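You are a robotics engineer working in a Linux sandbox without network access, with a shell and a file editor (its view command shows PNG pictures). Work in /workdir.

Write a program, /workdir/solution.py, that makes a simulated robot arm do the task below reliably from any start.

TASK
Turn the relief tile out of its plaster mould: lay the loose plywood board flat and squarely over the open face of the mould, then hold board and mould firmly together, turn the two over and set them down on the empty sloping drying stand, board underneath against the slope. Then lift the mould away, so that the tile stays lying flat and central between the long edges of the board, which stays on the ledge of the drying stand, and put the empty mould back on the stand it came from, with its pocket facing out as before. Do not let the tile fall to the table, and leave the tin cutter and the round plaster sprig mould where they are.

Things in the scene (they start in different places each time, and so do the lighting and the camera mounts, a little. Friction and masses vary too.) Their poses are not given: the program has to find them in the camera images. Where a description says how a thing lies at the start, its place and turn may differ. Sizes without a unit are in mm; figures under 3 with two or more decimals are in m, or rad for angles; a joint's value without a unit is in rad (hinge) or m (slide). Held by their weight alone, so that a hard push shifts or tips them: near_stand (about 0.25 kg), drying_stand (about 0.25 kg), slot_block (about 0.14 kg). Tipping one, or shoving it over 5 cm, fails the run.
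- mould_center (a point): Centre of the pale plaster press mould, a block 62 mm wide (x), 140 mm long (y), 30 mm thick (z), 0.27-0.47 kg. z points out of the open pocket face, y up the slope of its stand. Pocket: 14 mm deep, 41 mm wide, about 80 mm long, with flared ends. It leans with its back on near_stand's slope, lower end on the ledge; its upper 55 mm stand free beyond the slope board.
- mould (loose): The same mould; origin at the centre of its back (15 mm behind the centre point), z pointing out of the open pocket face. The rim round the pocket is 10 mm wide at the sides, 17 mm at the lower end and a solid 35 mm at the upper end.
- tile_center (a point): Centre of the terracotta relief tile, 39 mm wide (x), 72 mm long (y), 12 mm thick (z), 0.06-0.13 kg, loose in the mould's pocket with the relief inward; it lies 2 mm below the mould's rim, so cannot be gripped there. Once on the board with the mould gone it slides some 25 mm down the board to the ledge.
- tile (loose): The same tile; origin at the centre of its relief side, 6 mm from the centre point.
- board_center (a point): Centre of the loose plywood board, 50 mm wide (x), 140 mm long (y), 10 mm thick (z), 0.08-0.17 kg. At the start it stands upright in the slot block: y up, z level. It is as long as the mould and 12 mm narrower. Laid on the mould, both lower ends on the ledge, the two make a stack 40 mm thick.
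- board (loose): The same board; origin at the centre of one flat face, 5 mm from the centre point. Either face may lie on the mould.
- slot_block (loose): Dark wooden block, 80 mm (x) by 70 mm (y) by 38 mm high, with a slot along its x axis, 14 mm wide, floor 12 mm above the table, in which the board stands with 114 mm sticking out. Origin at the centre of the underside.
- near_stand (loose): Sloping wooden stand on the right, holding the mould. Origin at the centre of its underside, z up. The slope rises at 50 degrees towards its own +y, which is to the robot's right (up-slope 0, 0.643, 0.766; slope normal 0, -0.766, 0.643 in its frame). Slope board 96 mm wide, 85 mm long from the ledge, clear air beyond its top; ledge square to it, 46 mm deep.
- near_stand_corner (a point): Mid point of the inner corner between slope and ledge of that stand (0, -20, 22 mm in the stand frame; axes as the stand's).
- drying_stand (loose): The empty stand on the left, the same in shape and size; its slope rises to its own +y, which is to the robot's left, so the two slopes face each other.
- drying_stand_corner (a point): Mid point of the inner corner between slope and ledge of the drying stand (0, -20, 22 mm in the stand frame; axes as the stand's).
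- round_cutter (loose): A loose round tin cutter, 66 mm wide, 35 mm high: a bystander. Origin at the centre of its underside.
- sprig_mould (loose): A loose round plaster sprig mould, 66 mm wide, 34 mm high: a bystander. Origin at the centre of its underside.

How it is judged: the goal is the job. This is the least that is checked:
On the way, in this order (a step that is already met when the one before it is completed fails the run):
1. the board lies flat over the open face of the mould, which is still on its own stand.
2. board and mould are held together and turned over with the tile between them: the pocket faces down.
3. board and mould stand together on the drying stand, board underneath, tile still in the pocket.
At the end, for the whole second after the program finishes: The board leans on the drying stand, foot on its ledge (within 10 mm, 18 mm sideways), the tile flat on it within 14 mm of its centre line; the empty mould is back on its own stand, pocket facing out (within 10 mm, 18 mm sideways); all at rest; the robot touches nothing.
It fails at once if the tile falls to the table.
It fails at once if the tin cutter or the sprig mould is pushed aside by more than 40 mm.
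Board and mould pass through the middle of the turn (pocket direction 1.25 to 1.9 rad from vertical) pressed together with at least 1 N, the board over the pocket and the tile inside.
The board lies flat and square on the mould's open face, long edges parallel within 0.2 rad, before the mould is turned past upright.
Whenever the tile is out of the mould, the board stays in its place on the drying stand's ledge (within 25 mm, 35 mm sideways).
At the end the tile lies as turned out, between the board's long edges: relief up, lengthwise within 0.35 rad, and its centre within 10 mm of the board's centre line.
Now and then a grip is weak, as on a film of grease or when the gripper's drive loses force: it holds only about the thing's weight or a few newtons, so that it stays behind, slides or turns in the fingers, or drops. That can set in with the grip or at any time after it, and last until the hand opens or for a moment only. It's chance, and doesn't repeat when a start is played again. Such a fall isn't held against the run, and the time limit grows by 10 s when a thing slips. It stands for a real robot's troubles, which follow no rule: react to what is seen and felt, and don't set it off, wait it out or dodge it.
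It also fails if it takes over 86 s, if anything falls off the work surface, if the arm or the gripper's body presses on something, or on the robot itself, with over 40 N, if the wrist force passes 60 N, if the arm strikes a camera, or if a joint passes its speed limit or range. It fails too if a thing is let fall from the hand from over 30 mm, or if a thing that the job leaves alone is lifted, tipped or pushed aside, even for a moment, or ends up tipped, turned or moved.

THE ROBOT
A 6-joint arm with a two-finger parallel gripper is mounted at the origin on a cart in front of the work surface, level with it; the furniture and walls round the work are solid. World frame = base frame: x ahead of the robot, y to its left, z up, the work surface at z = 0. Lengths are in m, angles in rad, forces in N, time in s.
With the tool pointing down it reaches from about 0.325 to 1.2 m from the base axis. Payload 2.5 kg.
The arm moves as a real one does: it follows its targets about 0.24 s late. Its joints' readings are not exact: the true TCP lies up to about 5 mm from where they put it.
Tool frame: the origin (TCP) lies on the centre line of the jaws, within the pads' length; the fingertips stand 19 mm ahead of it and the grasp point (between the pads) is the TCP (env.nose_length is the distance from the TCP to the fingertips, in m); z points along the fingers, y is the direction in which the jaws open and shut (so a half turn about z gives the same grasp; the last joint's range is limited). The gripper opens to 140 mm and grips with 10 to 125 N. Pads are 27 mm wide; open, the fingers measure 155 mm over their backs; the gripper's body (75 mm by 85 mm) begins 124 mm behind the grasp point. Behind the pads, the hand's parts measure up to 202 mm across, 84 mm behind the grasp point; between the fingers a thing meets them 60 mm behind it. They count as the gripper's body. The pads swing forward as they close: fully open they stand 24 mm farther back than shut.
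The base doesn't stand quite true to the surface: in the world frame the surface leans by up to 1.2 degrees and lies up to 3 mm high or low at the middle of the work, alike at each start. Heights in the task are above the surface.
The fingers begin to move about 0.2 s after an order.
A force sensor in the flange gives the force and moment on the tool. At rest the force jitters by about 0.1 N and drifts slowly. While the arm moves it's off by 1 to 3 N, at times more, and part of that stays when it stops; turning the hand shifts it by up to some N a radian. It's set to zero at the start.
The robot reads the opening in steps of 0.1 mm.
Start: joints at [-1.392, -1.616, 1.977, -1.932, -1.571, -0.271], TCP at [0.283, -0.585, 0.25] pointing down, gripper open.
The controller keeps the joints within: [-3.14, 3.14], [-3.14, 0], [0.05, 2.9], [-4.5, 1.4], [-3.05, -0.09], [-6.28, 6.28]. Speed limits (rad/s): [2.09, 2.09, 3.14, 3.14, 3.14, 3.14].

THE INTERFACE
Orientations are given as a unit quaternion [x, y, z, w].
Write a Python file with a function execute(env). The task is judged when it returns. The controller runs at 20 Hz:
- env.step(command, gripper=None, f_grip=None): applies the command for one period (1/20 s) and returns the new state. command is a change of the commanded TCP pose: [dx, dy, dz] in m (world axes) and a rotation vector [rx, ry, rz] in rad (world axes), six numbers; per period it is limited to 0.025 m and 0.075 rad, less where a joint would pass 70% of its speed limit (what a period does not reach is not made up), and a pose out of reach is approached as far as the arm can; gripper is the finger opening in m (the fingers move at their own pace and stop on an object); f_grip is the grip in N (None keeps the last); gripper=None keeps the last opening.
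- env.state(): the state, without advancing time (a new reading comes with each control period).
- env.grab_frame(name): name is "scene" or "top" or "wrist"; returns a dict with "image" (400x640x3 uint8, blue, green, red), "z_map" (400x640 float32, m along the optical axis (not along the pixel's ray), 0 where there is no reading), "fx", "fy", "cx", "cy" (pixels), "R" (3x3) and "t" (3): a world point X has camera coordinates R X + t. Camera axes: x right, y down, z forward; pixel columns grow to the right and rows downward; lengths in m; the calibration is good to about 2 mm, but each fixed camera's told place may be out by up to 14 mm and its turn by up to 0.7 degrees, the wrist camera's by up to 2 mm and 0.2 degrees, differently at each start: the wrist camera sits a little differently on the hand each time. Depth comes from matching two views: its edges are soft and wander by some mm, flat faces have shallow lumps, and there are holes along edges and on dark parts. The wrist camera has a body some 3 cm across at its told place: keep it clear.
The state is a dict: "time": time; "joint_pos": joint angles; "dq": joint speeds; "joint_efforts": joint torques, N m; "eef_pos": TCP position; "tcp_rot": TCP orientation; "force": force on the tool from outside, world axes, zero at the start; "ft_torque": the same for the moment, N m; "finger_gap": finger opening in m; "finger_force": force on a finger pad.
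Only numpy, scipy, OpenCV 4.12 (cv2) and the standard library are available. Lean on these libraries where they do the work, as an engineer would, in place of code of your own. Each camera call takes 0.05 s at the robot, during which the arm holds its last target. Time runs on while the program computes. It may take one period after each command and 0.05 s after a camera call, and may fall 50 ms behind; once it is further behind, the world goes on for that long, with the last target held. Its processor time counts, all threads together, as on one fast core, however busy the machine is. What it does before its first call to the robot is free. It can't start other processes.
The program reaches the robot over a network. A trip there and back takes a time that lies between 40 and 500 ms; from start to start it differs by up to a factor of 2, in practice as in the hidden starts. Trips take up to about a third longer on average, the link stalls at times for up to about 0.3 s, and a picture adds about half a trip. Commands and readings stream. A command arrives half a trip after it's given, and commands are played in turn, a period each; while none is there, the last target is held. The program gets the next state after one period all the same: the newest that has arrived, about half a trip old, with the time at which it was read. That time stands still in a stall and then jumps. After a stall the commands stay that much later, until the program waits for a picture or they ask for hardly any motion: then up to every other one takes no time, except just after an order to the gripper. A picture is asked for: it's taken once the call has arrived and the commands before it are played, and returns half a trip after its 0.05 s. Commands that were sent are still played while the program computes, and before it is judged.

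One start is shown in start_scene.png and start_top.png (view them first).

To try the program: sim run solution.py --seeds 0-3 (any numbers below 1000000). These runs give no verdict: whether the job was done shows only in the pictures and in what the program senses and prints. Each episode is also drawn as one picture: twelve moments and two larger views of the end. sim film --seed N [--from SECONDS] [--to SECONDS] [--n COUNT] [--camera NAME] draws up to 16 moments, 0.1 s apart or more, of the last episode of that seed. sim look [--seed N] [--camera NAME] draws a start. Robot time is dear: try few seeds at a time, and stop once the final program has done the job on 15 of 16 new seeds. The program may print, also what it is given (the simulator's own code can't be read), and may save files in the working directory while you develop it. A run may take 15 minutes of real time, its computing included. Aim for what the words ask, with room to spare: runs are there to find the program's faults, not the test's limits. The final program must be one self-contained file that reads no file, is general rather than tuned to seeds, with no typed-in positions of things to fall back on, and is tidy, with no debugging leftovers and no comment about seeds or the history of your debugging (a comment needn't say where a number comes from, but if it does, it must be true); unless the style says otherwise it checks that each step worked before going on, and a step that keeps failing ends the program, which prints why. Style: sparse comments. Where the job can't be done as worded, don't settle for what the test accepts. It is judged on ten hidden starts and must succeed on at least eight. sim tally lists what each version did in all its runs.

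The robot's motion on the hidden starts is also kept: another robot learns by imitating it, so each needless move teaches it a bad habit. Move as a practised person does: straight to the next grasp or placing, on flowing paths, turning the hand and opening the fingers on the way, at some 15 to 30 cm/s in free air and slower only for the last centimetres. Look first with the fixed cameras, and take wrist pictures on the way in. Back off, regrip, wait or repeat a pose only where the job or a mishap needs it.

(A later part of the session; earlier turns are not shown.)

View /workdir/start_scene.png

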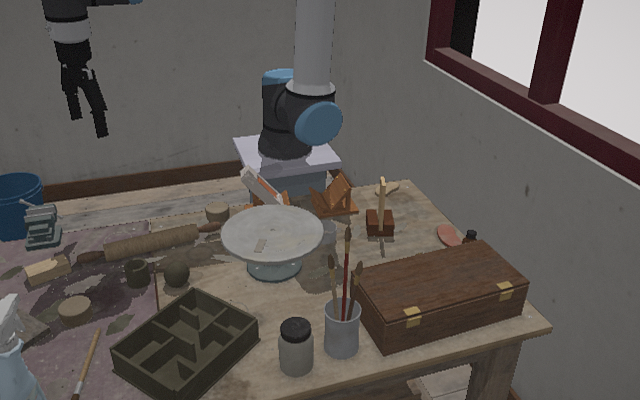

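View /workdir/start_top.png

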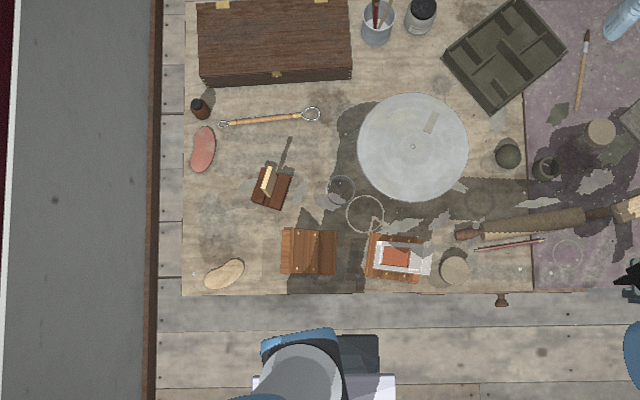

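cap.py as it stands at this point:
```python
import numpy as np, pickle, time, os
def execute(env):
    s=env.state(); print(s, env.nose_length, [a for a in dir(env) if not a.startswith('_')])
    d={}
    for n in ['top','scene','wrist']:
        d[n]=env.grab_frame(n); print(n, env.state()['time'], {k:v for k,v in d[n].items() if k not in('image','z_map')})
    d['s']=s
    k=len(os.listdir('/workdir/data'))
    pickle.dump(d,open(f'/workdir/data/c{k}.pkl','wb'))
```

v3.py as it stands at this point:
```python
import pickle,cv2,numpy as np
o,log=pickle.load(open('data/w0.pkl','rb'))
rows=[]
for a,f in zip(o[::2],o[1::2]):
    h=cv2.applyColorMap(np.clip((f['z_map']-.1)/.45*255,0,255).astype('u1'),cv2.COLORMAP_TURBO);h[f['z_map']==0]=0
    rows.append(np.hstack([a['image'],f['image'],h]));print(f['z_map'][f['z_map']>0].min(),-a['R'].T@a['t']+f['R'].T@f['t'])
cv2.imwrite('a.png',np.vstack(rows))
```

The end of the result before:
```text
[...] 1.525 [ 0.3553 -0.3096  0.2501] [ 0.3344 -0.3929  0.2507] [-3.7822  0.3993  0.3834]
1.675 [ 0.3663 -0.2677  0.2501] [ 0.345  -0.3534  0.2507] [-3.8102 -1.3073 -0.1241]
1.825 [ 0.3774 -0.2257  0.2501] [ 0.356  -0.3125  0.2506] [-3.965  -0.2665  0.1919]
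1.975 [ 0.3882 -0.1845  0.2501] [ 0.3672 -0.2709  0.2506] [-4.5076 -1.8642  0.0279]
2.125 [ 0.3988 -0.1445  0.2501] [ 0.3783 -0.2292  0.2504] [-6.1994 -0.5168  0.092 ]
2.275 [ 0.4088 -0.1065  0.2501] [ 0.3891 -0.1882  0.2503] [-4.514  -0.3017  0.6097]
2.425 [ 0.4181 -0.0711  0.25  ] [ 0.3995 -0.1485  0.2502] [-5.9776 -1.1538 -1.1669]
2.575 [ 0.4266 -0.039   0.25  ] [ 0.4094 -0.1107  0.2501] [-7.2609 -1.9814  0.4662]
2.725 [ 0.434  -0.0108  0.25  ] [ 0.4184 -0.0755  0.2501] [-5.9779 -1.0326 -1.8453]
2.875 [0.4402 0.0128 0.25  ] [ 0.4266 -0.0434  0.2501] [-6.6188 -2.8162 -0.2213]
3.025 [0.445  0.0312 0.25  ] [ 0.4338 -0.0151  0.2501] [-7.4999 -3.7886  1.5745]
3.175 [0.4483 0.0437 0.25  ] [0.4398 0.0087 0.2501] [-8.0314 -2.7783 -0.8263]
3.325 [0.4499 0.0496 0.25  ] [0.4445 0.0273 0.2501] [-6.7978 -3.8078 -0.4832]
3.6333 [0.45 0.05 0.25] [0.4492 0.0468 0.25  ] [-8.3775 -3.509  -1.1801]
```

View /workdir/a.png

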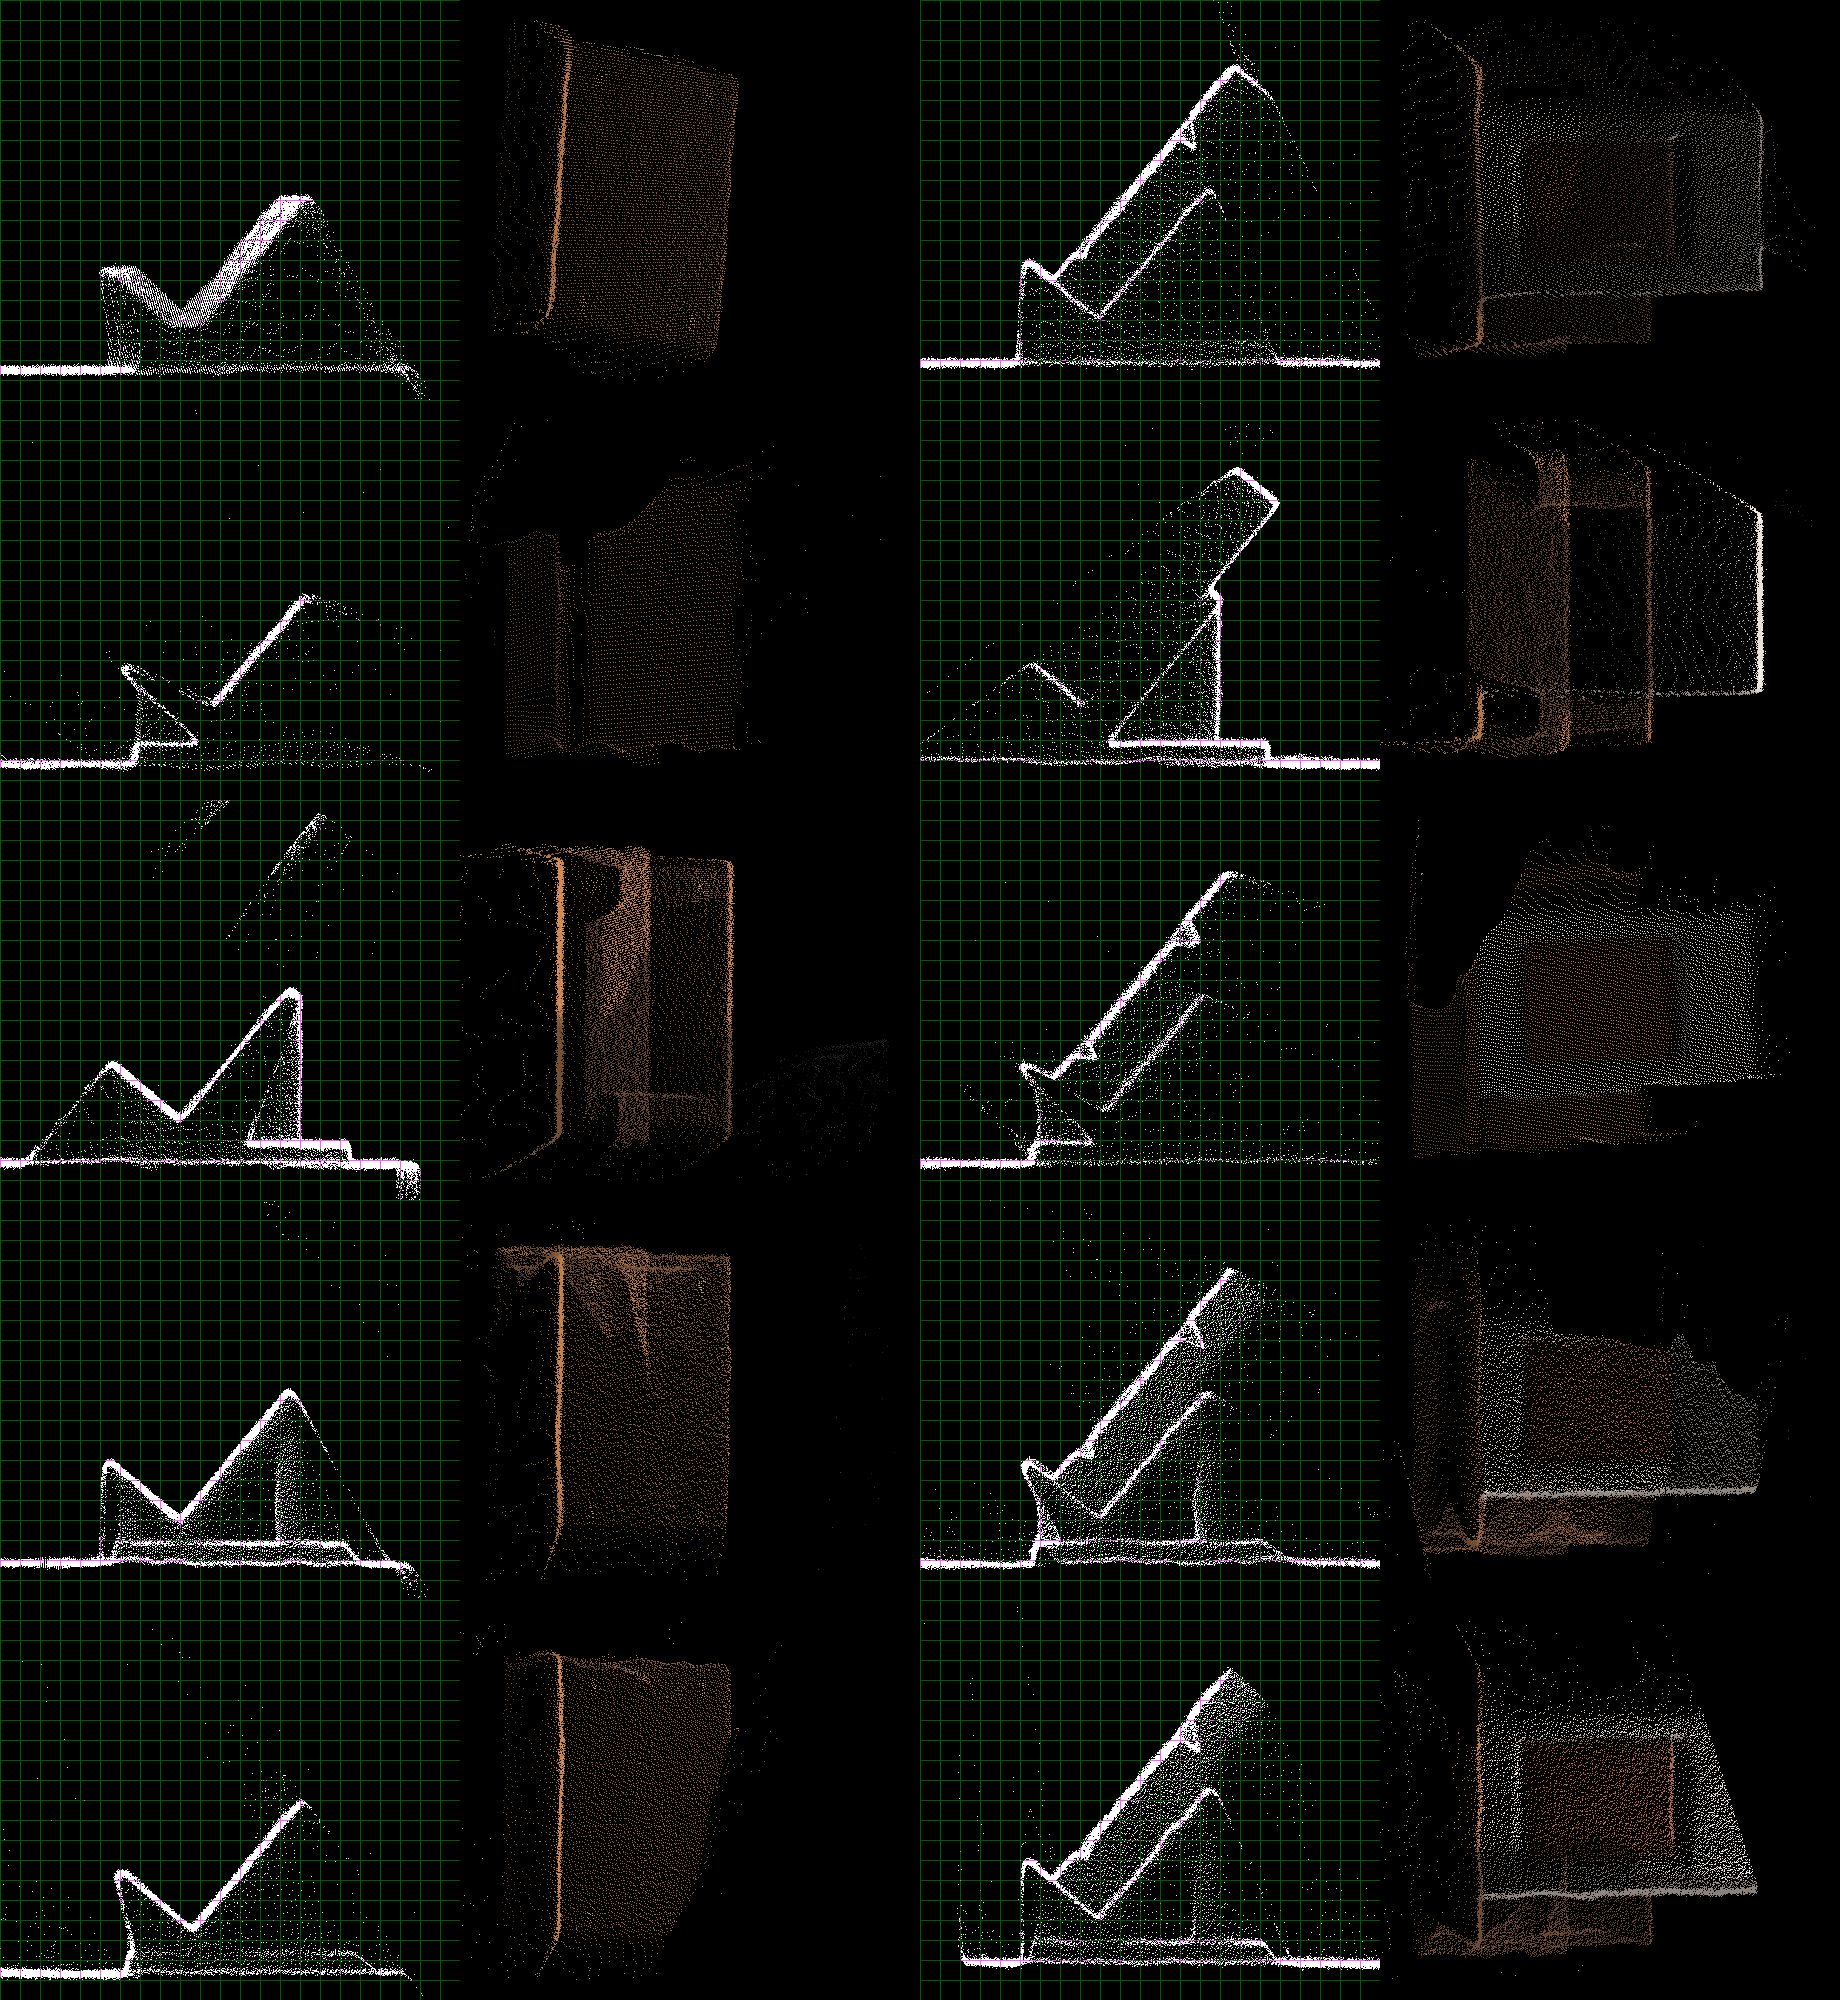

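```bash
cd /workdir; cat > p1.py <<'E'
"""Turn a relief tile out of its mould onto a board on the drying stand.

Board, mould and stand share one frame convention: origin at the middle of the
lower back edge, x across, y up the length, z out of the face.
"""
import itertools

import cv2
import numpy as np
from scipy.ndimage import convolve1d
from scipy.spatial.transform import Rotation, Slerp

cv2.setNumThreads(1)

DT = 0.05
UP = np.array([0.0, 0.0, 1.0])
SLOPE = np.radians(50)
LENGTH = 0.140
MOULD_W, MOULD_T = 0.062, 0.030
BOARD_W, BOARD_T = 0.050, 0.010
STACK_T = MOULD_T + BOARD_T
CORNER_HEIGHT = 0.022
SLOT_FLOOR = 0.012


class Failure(Exception):
    pass


# ---------------------------------------------------------------- geometry

def pose(p=(0, 0, 0), r=(0, 0, 0)):
    T = np.eye(4)
    T[:3, :3] = r if np.ndim(r) == 2 else Rotation.from_rotvec(r).as_matrix()
    T[:3, 3] = p
    return T


def shift(x=0.0, y=0.0, z=0.0):
    return pose((x, y, z))


def turn(x=0.0, y=0.0, z=0.0):
    return pose(r=(x, y, z))


def inv(T):
    return pose(-T[:3, :3].T @ T[:3, 3], T[:3, :3].T)


def apply(T, points):
    return np.asarray(points) @ T[:3, :3].T + T[:3, 3]


def unit(v):
    return v / np.linalg.norm(v, axis=-1, keepdims=True)


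def rotvec(T):
    return Rotation.from_matrix(T[:3, :3]).as_rotvec()


def angle(A, B):
    return np.linalg.norm(rotvec(inv(A) @ B))


def level(T):
    """Upright frame at T's origin, with T's heading."""
    return pose(T[:3, 3], (0, 0, np.arctan2(T[1, 0], T[0, 0])))


def twists(xi):
    T = np.tile(np.eye(4), (len(xi), 1, 1))
    T[:, :3, :3] = Rotation.from_rotvec(xi[:, 3:]).as_matrix()
    T[:, :3, 3] = xi[:, :3]
    return T


# ------------------------------------------------------------------ models

class Model:
    """Face and edge samples of a union of boxes, each (low, high[, pose])."""

    def __init__(self, *boxes, omit=None, pitch=0.005):
        self.boxes = [(np.array(b[0]), np.array(b[1]), b[2] if len(b) > 2 else pose())
                      for b in boxes]
        faces, edges = [], []
        for lo, hi, T in self.boxes:
            axes = T[:3, :3].T
            ticks = [np.linspace(a + 0.003, b - 0.003, max(2, round((b - a) / pitch)))
                     for a, b in zip(lo, hi)]
            for i in range(3):
                for sign, bound in ((-1, lo), (1, hi)):
                    grid = [[bound[k]] if k == i else ticks[k] for k in range(3)]
                    faces.append(self._samples(grid, T, sign * axes[i]))
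                j, k = (i + 1) % 3, (i + 2) % 3
                for (sj, bj), (sk, bk) in itertools.product(((-1, lo), (1, hi)), repeat=2):
                    grid = [ticks[a] if a == i else [(bj if a == j else bk)[a]] for a in range(3)]
                    edges.append(self._samples(grid, T, axes[i], sj * axes[j], sk * axes[k]))
        faces, edges = np.vstack(faces), np.vstack(edges)
        faces = faces[~self.contains(faces[:, 0] + 0.001 * faces[:, 1])]
        for a, b in ((1, 1), (1, -1), (-1, 1)):
            edges = edges[~self.contains(edges[:, 0] + 0.0005 * (a * edges[:, 2] + b * edges[:, 3]))]
        if omit is not None:
            faces = faces[~omit.contains(faces[:, 0])]
        self.faces = np.random.default_rng(0).permutation(faces)
        self.edges = edges

    @staticmethod
    def _samples(grid, T, *vectors):
        p = apply(T, list(itertools.product(*grid)))
        return np.stack([p] + [np.broadcast_to(v, p.shape) for v in vectors], 1)

    def contains(self, points, margin=0.0):
        inside = np.zeros(len(points), bool)
        for lo, hi, T in self.boxes:
            q = apply(inv(T), points)
            inside |= ((q > lo - margin) & (q < hi + margin)).all(1)
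        return inside


def slab(width, z0, z1, y0=0.0, y1=LENGTH):
    return (-width / 2, y0, z0), (width / 2, y1, z1)


STAND_BOXES = (slab(0.096, -0.008, 0, -0.008, 0.085), slab(0.096, 0, 0.046, -0.008, 0),
               (*slab(0.096, -CORNER_HEIGHT, -0.012, -0.043, 0.083), turn(x=-SLOPE)))
POCKET = Model(slab(0.047, 0.016, 0.031, 0.014, 0.108))
STAND = Model(*STAND_BOXES)
MOULD = Model(slab(MOULD_W, 0, MOULD_T), omit=POCKET, pitch=0.004)
BOARD = Model(slab(BOARD_W, 0, BOARD_T), pitch=0.003)
STACK = Model(slab(MOULD_W, 0, MOULD_T), slab(BOARD_W, MOULD_T, STACK_T), pitch=0.004)
LOADED_STAND = Model(*STAND_BOXES, slab(MOULD_W, 0, MOULD_T))
BOARD_IN_BLOCK = Model(slab(BOARD_W, 0, BOARD_T),
                       slab(0.080, -0.030, -0.002, -SLOT_FLOOR, 0.026),
                       slab(0.080, 0.012, 0.040, -SLOT_FLOOR, 0.026))


# -------------------------------------------------------------- perception

class View:
    """One picture, and the fitting of models to its depth and colour edges."""

    def __init__(self, frame):
        self.image = frame["image"]
        self.depth = cv2.medianBlur(frame["z_map"], 3)
        self.focal = np.array([frame["fx"], frame["fy"]])
        self.centre = np.array([frame["cx"], frame["cy"]])
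        self.from_world = pose(frame["t"], frame["R"])
        self.camera = inv(self.from_world)
        self.eye = self.camera[:3, 3]
        self.nearest = cv2.erode(np.where(self.depth > 0, self.depth, np.float32(9)), np.ones((5, 5)))

    def cloud(self, step=2):
        v, u = np.mgrid[0:self.depth.shape[0]:step, 0:self.depth.shape[1]:step]
        z = self.depth[::step, ::step]
        rays = np.dstack([(np.dstack([u, v]) - self.centre) / self.focal, np.ones_like(z)])
        return apply(self.camera, (rays * z[..., None])[z > 0])

    def pixels(self, c):
        return c[..., :2] / c[..., 2:] * self.focal + self.centre

    def read(self, layer, c):
        """Values under camera-frame points; 0 outside the picture."""
        uv = np.rint(self.pixels(c)).astype(int)
        u, v = uv[..., 0], uv[..., 1]
        inside = (u >= 0) & (u < layer.shape[1]) & (v >= 0) & (v < layer.shape[0])
        return layer[v * inside, u * inside] * inside

    def residuals(self, samples, poses):
        """Per pose and sample: height of the seen surface over the face, depth
        beyond it, and weight (0 where the face is turned away or has no reading)."""
        C = self.from_world @ poses
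        Rt = C[:, :3, :3].transpose(0, 2, 1)
        c = samples[:, 0] @ Rt + C[:, None, :3, 3]
        facing = -np.einsum("ijk,ijk->ij", c, samples[:, 1] @ Rt) / c[..., 2]
        z = self.read(self.depth, c)
        beyond = z - c[..., 2]
        return -beyond * facing, beyond, np.clip(2 * facing - 0.15, 0, 1) * (z > 0)

    def facing(self, model, T, count):
        eye = apply(inv(T), self.eye)
        front = (unit(eye - model.faces[:, 0]) * model.faces[:, 1]).sum(1) > -0.1
        return model.faces[front][:count]

    def scores(self, samples, poses, tol):
        height, beyond, weight = self.residuals(samples, poses)
        miss = np.maximum(abs(height), abs(beyond) / 3) / tol
        match = 1 / (1 + miss ** 2)
        return (weight * (match - (1 - match) * np.where(beyond > 0, 1.0, 0.1))).mean(1)

    def support(self, model, T, tol=0.004):
        """Share of the model's unhidden surface that the depth confirms."""
        height, beyond, weight = self.residuals(self.facing(model, T, 1500), T[None])
        match = (abs(height) < tol) & (abs(beyond) < 4 * tol)
        return (weight * match).sum() / ((weight * (match | (beyond > 0))).sum() + 10)

    def search(self, model, T, frame, spread, tol=0.003, count=400):
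        """Cross-entropy search round T; spread is (x, y, z, rx, ry, rz) in frame."""
        rng = np.random.default_rng(0)
        samples = self.facing(model, T, 250)
        local, spread = inv(frame) @ T, np.array(spread)
        best, sigma = np.zeros(6), spread
        for widen in (3, 2, 1.5, 1):
            xi = best + rng.normal(size=(count, 6)) * sigma
            xi[0] = best
            score = self.scores(samples, frame @ twists(xi) @ local, tol * widen)
            elite = xi[np.argsort(-score)[:count // 25]]
            best, sigma = elite[0], elite.std(0) + 0.08 * spread
        return frame @ pose(best[:3], best[3:]) @ local

    def edge_offsets(self, model, T, reach):
        """Visible edge samples, their sideways directions and the way to the colour edge."""
        p = apply(T, model.edges[:, 0])
        along, side_a, side_b = (model.edges[:, 1:] @ T[:3, :3].T).transpose(1, 0, 2)
        ray = unit(p - self.eye)
        c = apply(self.from_world, p)
        front = np.minimum((side_a * ray).sum(1), (side_b * ray).sum(1)) < -0.1
        keep = front & (self.read(self.nearest, c) > c[:, 2] - 0.012)
        if not keep.any():
            return p[keep], p[keep], np.zeros(0), np.zeros(0)
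        p, across = p[keep], unit(np.cross(ray, along)[keep])
        pixel = c[keep, 2] / self.focal[0]
        steps = np.arange(-reach - 2, reach + 2.1, 0.5)
        line = p[:, None] + (pixel[:, None] * steps)[..., None] * across[:, None]
        uv = self.pixels(apply(self.from_world, line)).astype(np.float32)
        colour = cv2.remap(self.image, uv, None, cv2.INTER_LINEAR,
                           borderMode=cv2.BORDER_REPLICATE).astype(float)
        contrast = np.linalg.norm(colour[:, 4:] - colour[:, :-4], axis=2)
        steps = steps[2:-2]
        peak = contrast[:, 1:-1]
        peak = peak * (peak >= contrast[:, 2:]) * (peak > contrast[:, :-2])
        k = 1 + np.argmax(np.sqrt(peak) / (1 + (steps[1:-1] / reach) ** 2), 1)
        rows = np.arange(len(k))
        weight = np.clip((peak[rows, k - 1] - 6) / 20, 0, 1)
        return p, across, steps[k] * pixel, weight

    def refine(self, model, T, frame, spread, prior=None, noise=0.001):
        """Robust Gauss-Newton fit, held to the prior where the picture says little."""
        local = inv(frame) @ (T if prior is None else prior)
        start = inv(frame) @ T @ inv(local)
        xi = np.r_[start[:3, 3], rotvec(start)]
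        stiffness = np.diag(1 / np.square(spread))
        samples = self.facing(model, T, 2000)
        for scale, reach in ((3, 6), (3, 5), (2, 4), (2, 4), (1.5, 3), (1.5, 3), (1.2, 3)):
            height, beyond, weight = (a[0] for a in self.residuals(samples, T[None]))
            weight = weight * (abs(beyond) < 12 * noise * scale)
            p, d, r, w = self.edge_offsets(model, T, reach)
            p = np.vstack([apply(T, samples[:, 0]), p])
            d = np.vstack([samples[:, 1] @ T[:3, :3].T, d]) @ frame[:3, :3]
            r = np.r_[height, r]
            w = np.r_[0.1 * weight, 0.4 * w] / noise ** 2 / (1 + (r / (noise * scale)) ** 2) ** 2
            J = np.hstack([d, np.cross(apply(inv(frame), p) - xi[:3], d)])
            xi += np.linalg.solve(J.T * w @ J + stiffness, J.T @ (w * r) - stiffness @ xi)
            T = frame @ pose(xi[:3], xi[3:]) @ local
        return T

    def fit(self, model, T, frame, spread):
        return self.refine(model, self.search(model, T, frame, spread), frame, spread, T)


class Survey:
    """The top camera's picture, with heights taken over the work surface."""

    def __init__(self, frame):
        self.view = View(frame)
        points = self.view.cloud()
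        reach = np.hypot(points[:, 0], points[:, 1])
        points = points[(reach > 0.3) & (reach < 0.85) & (abs(points[:, 2] - 0.1) < 0.16)]
        A = np.c_[points[:, :2], np.ones(len(points))]
        plane = np.array([0, 0, np.percentile(points[:, 2], 35)])
        for tol in (0.02, 0.012, 0.008, 0.005):
            flat = np.flatnonzero(abs(points[:, 2] - A @ plane) < tol)[::5]
            plane = np.linalg.lstsq(A[flat], points[flat, 2], rcond=None)[0]
        self.plane, self.points, self.heights = plane, points, points[:, 2] - A @ plane

    def find(self, model, rest, anchor, band, headings):
        """Best pose of a model that stands as `rest` on the table, trying its
        point `anchor` at every spot whose height lies in `band`."""
        spots = self.points[(self.heights > band[0]) & (self.heights < band[1]), :2]
        spots = np.unique(np.rint(spots / 0.008), axis=0) * 0.008
        if not len(spots):
            return None
        ground = np.c_[spots, spots @ self.plane[:2] + self.plane[2]]
        rest = shift(*-apply(rest, anchor)[:2]) @ rest
        upward = model.faces[model.faces[:, 1] @ rest[2, :3] > -0.1]
        poses = twists(np.array([[*g, 0, 0, h] for g in ground for h in headings])) @ rest
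        poses = poses[np.argsort(-self.view.scores(upward[:70], poses, 0.008))[:200]]
        T = poses[np.argmax(self.view.scores(upward[:600], poses, 0.005))]
        spread = (0.004, 0.004, 0.002, 0.004, 0.004, 0.08)
        T = self.view.search(model, T, level(T), spread, tol=0.004, count=200)
        return self.view.refine(model, T, level(T), spread, noise=0.002)

    def find_stand(self, model, anchor, band, heading):
        rest = shift(z=CORNER_HEIGHT) @ turn(x=SLOPE)
        return self.find(model, rest, anchor, band, heading + np.linspace(-0.5, 0.5, 7))

    def layout(self):
        near = self.find_stand(LOADED_STAND, (0, LENGTH, MOULD_T), (0.132, 0.165), np.pi)
        drying = self.find_stand(STAND, (0, 0.080, 0), (0.072, 0.092), 0)
        board = self.find(BOARD_IN_BLOCK, shift(z=SLOT_FLOOR) @ turn(x=np.pi / 2),
                          (0, LENGTH, BOARD_T / 2), (0.125, 0.170),
                          np.pi + np.linspace(-1.5, 1.5, 16))
        return near, drying, board
E
cat > dbg.py <<'E'
import cv2,numpy as np
np.set_printoptions(precision=4,suppress=True,linewidth=170)
def draw(S,view,items,scale=3,crop=True,size=(600,450)):
    im=cv2.resize(view.image,None,fx=scale,fy=scale,interpolation=cv2.INTER_CUBIC);al=[]
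    for m,T in items:
        p=S.apply(T,m.edges[:,0]);n=m.edges[:,2:]@T[:3,:3].T;ray=p-view.eye
        k=((n*ray[:,None]).sum(2).min(1)<0)
        uv=(view.pixels(S.apply(view.from_world,p[k]))+.5)*scale-.5;al.append(uv)
        for u in uv: cv2.circle(im,tuple(int(round(a)) for a in np.clip(u,-1e4,1e4)),1,(0,255,0),-1)
    if crop:
        a=np.vstack(al);c=(a.min(0)+a.max(0))/2;s=max(((a.max(0)-a.min(0)+60)/size).max(),.5)
        im=cv2.warpAffine(im,np.array([[1/s,0,size[0]/2-c[0]/s],[0,1/s,size[1]/2-c[1]/s]]),size)
    return im
def grid(ims,n,fn):
    ims=ims+[ims[0]*0]*(-len(ims)%n);cv2.imwrite(fn,np.vstack([np.hstack(ims[i:i+n]) for i in range(0,len(ims),n)]))
def desc(T): return np.r_[T[:3,3]*1000,np.degrees([np.arctan2(T[1,0],T[0,0]),np.arctan2(T[2,1],T[2,2]),np.arcsin(T[2,0])])].round(1)
E
cat > t1.py <<'E'
import os;os.environ['OPENBLAS_NUM_THREADS']='1'
import pickle,time,p1 as S;from dbg import *
ims=[];L=[]
for k in range(6):
    d=pickle.load(open(f'data/c{k}.pkl','rb'));t=time.time();s=S.Survey(d['top']);l=s.layout();L.append(l)
    it=list(zip([S.LOADED_STAND,S.STAND,S.BOARD_IN_BLOCK],l))
    print(time.time()-t,[(desc(T),round(s.view.support(m,T,.006),2)) for m,T in it]);ims.append(draw(S,s.view,it))
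grid(ims,3,'a.png')
o,_=pickle.load(open('data/w0.pkl','rb'));ims=[]
for j,m in enumerate([S.LOADED_STAND,S.STAND,S.BOARD_IN_BLOCK]):
  for i,f in enumerate(o):
    t=time.time();v=S.View(f);T=L[2][j];T=v.fit(m,T,S.level(T),(.012,.012,.006,.01,.01,.05));it=[(m,T)]
    if j==0: T=v.fit(S.MOULD,T,T,(.005,.001,.001,.005,.005,.005));T2=v.fit(S.STAND,T,T,(.005,.001,.001,.005,.005,.005));it=[(S.MOULD,T),(S.STAND,T2)]
    if j==2: T=v.fit(S.BOARD,T,T,(.003,.002,.002,.02,.03,.01));it=[(S.BOARD,T)]
    print(j,i,round(time.time()-t,3),[(desc(T),round(v.support(m,T),2)) for m,T in it])
    if i%2: ims.append(draw(S,v,it,size=(400,400)))
grid(ims,5,'b.png')
E
python3 t1.py
```

View /workdir/a.png

View /workdir/b.png

```text
0.4122281074523926 [(array([ 448.4,   24.5,   26.3, -178. ,   50.8,   -0.5]), np.float64(0.81)), (array([483.7, 145.9,  26.2,  -9.6,  50. ,   0.2]), np.float64(0.88)), (array([ 625.1,  102. ,   17.8, -138.7,   90. ,    0.6]), np.float64(0.7))]
0.32663893699645996 [(array([ 442.6,  -89.2,   14. , -179.2,   49.7,   -0.1]), np.float64(0.82)), (array([476.5,  66.8,  18.6,  10.4,  51.5,   0.3]), np.float64(0.76)), (array([623.5, 158.5,   9.7, 155.9,  90.5,  -0.3]), np.float64(0.75))]
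0.2459089756011963 [(array([438.1,  14.1,  24.8, 168.9,  50.8,   0.2]), np.float64(0.84)), (array([523.1, 206.1,  23.6,   4.3,  50.3,  -0. ]), np.float64(0.85)), (array([ 521.4,  605.7,   15.4, -151.2,   90. ,    0.8]), np.float64(0.61))]
0.2307264804840088 [(array([ 469.7, -120.7,   31.6,  170.6,   50.2,   -0.3]), np.float64(0.82)), (array([526.4, 144.9,  35.1,  -9. ,  50.6,  -0.1]), np.float64(0.82)), (array([ 193.7,  606.4,   24. , -161.4,   89.8,    0.3]), np.float64(0.51))]
0.23431849479675293 [(array([429.4, -47.4,   6.4, 172.5,  51. ,  -0.1]), np.float64(0.86)), (array([568.6, -29.7,  11.6,  -9.2,  50.8,   0.7]), np.float64(0.8)), (array([583.8, 137. ,  -4.2, 156.7,  90.1,   0.1]), np.float64(0.81))]
0.3227822780609131 [(array([455.1, -77.7,   5.8, 170.7,  50.1,   0.5]), np.float64(0.81)), (array([439.6,  61. ,   6.2,  -8.6,  50.3,   0.4]), np.float64(0.87)), (array([ 585.7,  172.5,   -3.2, -159.2,   89.7,   -0.1]), np.float64(0.68))]
0 0 0.319 [(array([429.5,  11.3,  18.1, 169.6,  50.1,  -0.6]), np.float64(0.96)), (array([431.3,  10.4,  18.1, 169.7,  50.1,  -0.7]), np.float64(0.9))]
0 1 0.286 [(array([429.5,  11.2,  18.3, 169.3,  50.1,  -0.5]), np.float64(0.96)), (array([430.8,  10.6,  18.2, 169.5,  50. ,  -0.5]), np.float64(0.92))]
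0 2 0.283 [(array([430.6,  13.1,  18.8, 169.5,  50.6,  -1. ]), np.float64(0.91)), (array([441. ,  11.1,  19.1, 169.5,  50.5,  -0.9]), np.float64(0.79))]
0 3 0.247 [(array([430.4,  13.2,  18.9, 169.5,  50.6,  -0.7]), np.float64(0.94)), (array([439.3,  11.4,  19. , 169.5,  50.6,  -0.7]), np.float64(0.85))]
0 4 0.253 [(array([429.7,   8.9,  19.7, 169.7,  50.3,  -0.7]), np.float64(0.91)), (array([430.1,   8.8,  19.9, 169.7,  50.3,  -0.7]), np.float64(0.77))]
0 5 0.237 [(array([429.7,   8.8,  19.7, 169.5,  50.3,  -0.7]), np.float64(0.92)), (array([430.4,   9. ,  19.8, 169.5,  50.3,  -0.7]), np.float64(0.77))]
0 6 0.226 [(array([429.1,  10.3,  20.5, 169.8,  50. ,  -0.9]), np.float64(0.97)), (array([429.7,   9.7,  20.6, 169.9,  49.9,  -1. ]), np.float64(0.86))]
0 7 0.311 [(array([429.4,  10.5,  20.5, 169.8,  49.9,  -0.9]), np.float64(0.97)), (array([430. ,   9.9,  20.6, 169.9,  49.9,  -1.1]), np.float64(0.89))]
0 8 0.224 [(array([428.8,  12.3,  18.3, 169.7,  49.9,  -0.9]), np.float64(0.96)), (array([430.2,  11.5,  18.6, 169.7,  49.9,  -0.9]), np.float64(0.87))]
0 9 0.2 [(array([429.1,  12.3,  18.1, 169.8,  50.2,  -1. ]), np.float64(0.97)), (array([430.3,  11.5,  18.3, 169.9,  50.2,  -1. ]), np.float64(0.88))]
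1 0 0.072 [(array([513.1, 203.3,  19.2,   4.9,  50.3,   0.2]), np.float64(0.92))]
1 1 0.076 [(array([513.1, 203.1,  19.1,   4.9,  50.4,   0.2]), np.float64(0.91))]
1 2 0.078 [(array([511.4, 205.8,  20.3,   3.6,  50. ,  -0.3]), np.float64(0.86))]
1 3 0.083 [(array([511.7, 205.9,  20.6,   3.8,  49.7,  -0.1]), np.float64(0.87))]
1 4 0.08 [(array([515. , 201.8,  21.4,   4.6,  49.9,   0.8]), np.float64(0.98))]
1 5 0.09 [(array([514.3, 202.5,  20.9,   4.9,  50.3,   0.5]), np.float64(0.98))]
1 6 0.092 [(array([514.1, 202.6,  21. ,   4.5,  50.2,   0.7]), np.float64(0.96))]
1 7 0.091 [(array([514.1, 202.4,  20.9,   4.5,  50.2,   0.7]), np.float64(0.94))]
1 8 0.093 [(array([514.5, 204.4,  19.8,   4.6,  50.4,   0.6]), np.float64(0.9))]
1 9 0.111 [(array([514. , 204.2,  19.7,   4.3,  50.2,   0.7]), np.float64(0.89))]
2 0 0.165 [(array([ 521.4,  605.7,   15.4, -151.2,   90. ,    0.8]), np.float64(0.0))]
2 1 0.173 [(array([ 521.4,  605.7,   15.4, -151.2,   90. ,    0.8]), np.float64(0.0))]
2 2 0.174 [(array([ 506.5,  607.3,  -24.3, -149. ,   90.3,    0.8]), np.float64(0.93))]
2 3 0.159 [(array([ 531.1,  609.7,  -23.2, -147.9,   88.8,    1.2]), np.float64(0.96))]
2 4 0.155 [(array([ 521.4,  605.7,   15.4, -151.2,   90. ,    0.8]), np.float64(0.0))]
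2 5 0.161 [(array([ 521.7,  605.6,   15.3, -151.2,   89.9,    0.8]), np.float64(0.0))]
2 6 0.153 [(array([ 521.4,  605.7,   15.4, -151.2,   90. ,    0.8]), np.float64(0.0))]
2 7 0.148 [(array([ 521.4,  605.7,   15.4, -151.2,   90. ,    0.8]), np.float64(0.0))]
2 8 0.134 [(array([ 521.4,  605.7,   15.4, -151.2,   90. ,    0.8]), np.float64(0.0))]
2 9 0.135 [(array([ 521.4,  605.7,   15.4, -151.2,   90. ,    0.8]), np.float64(0.0))]
```

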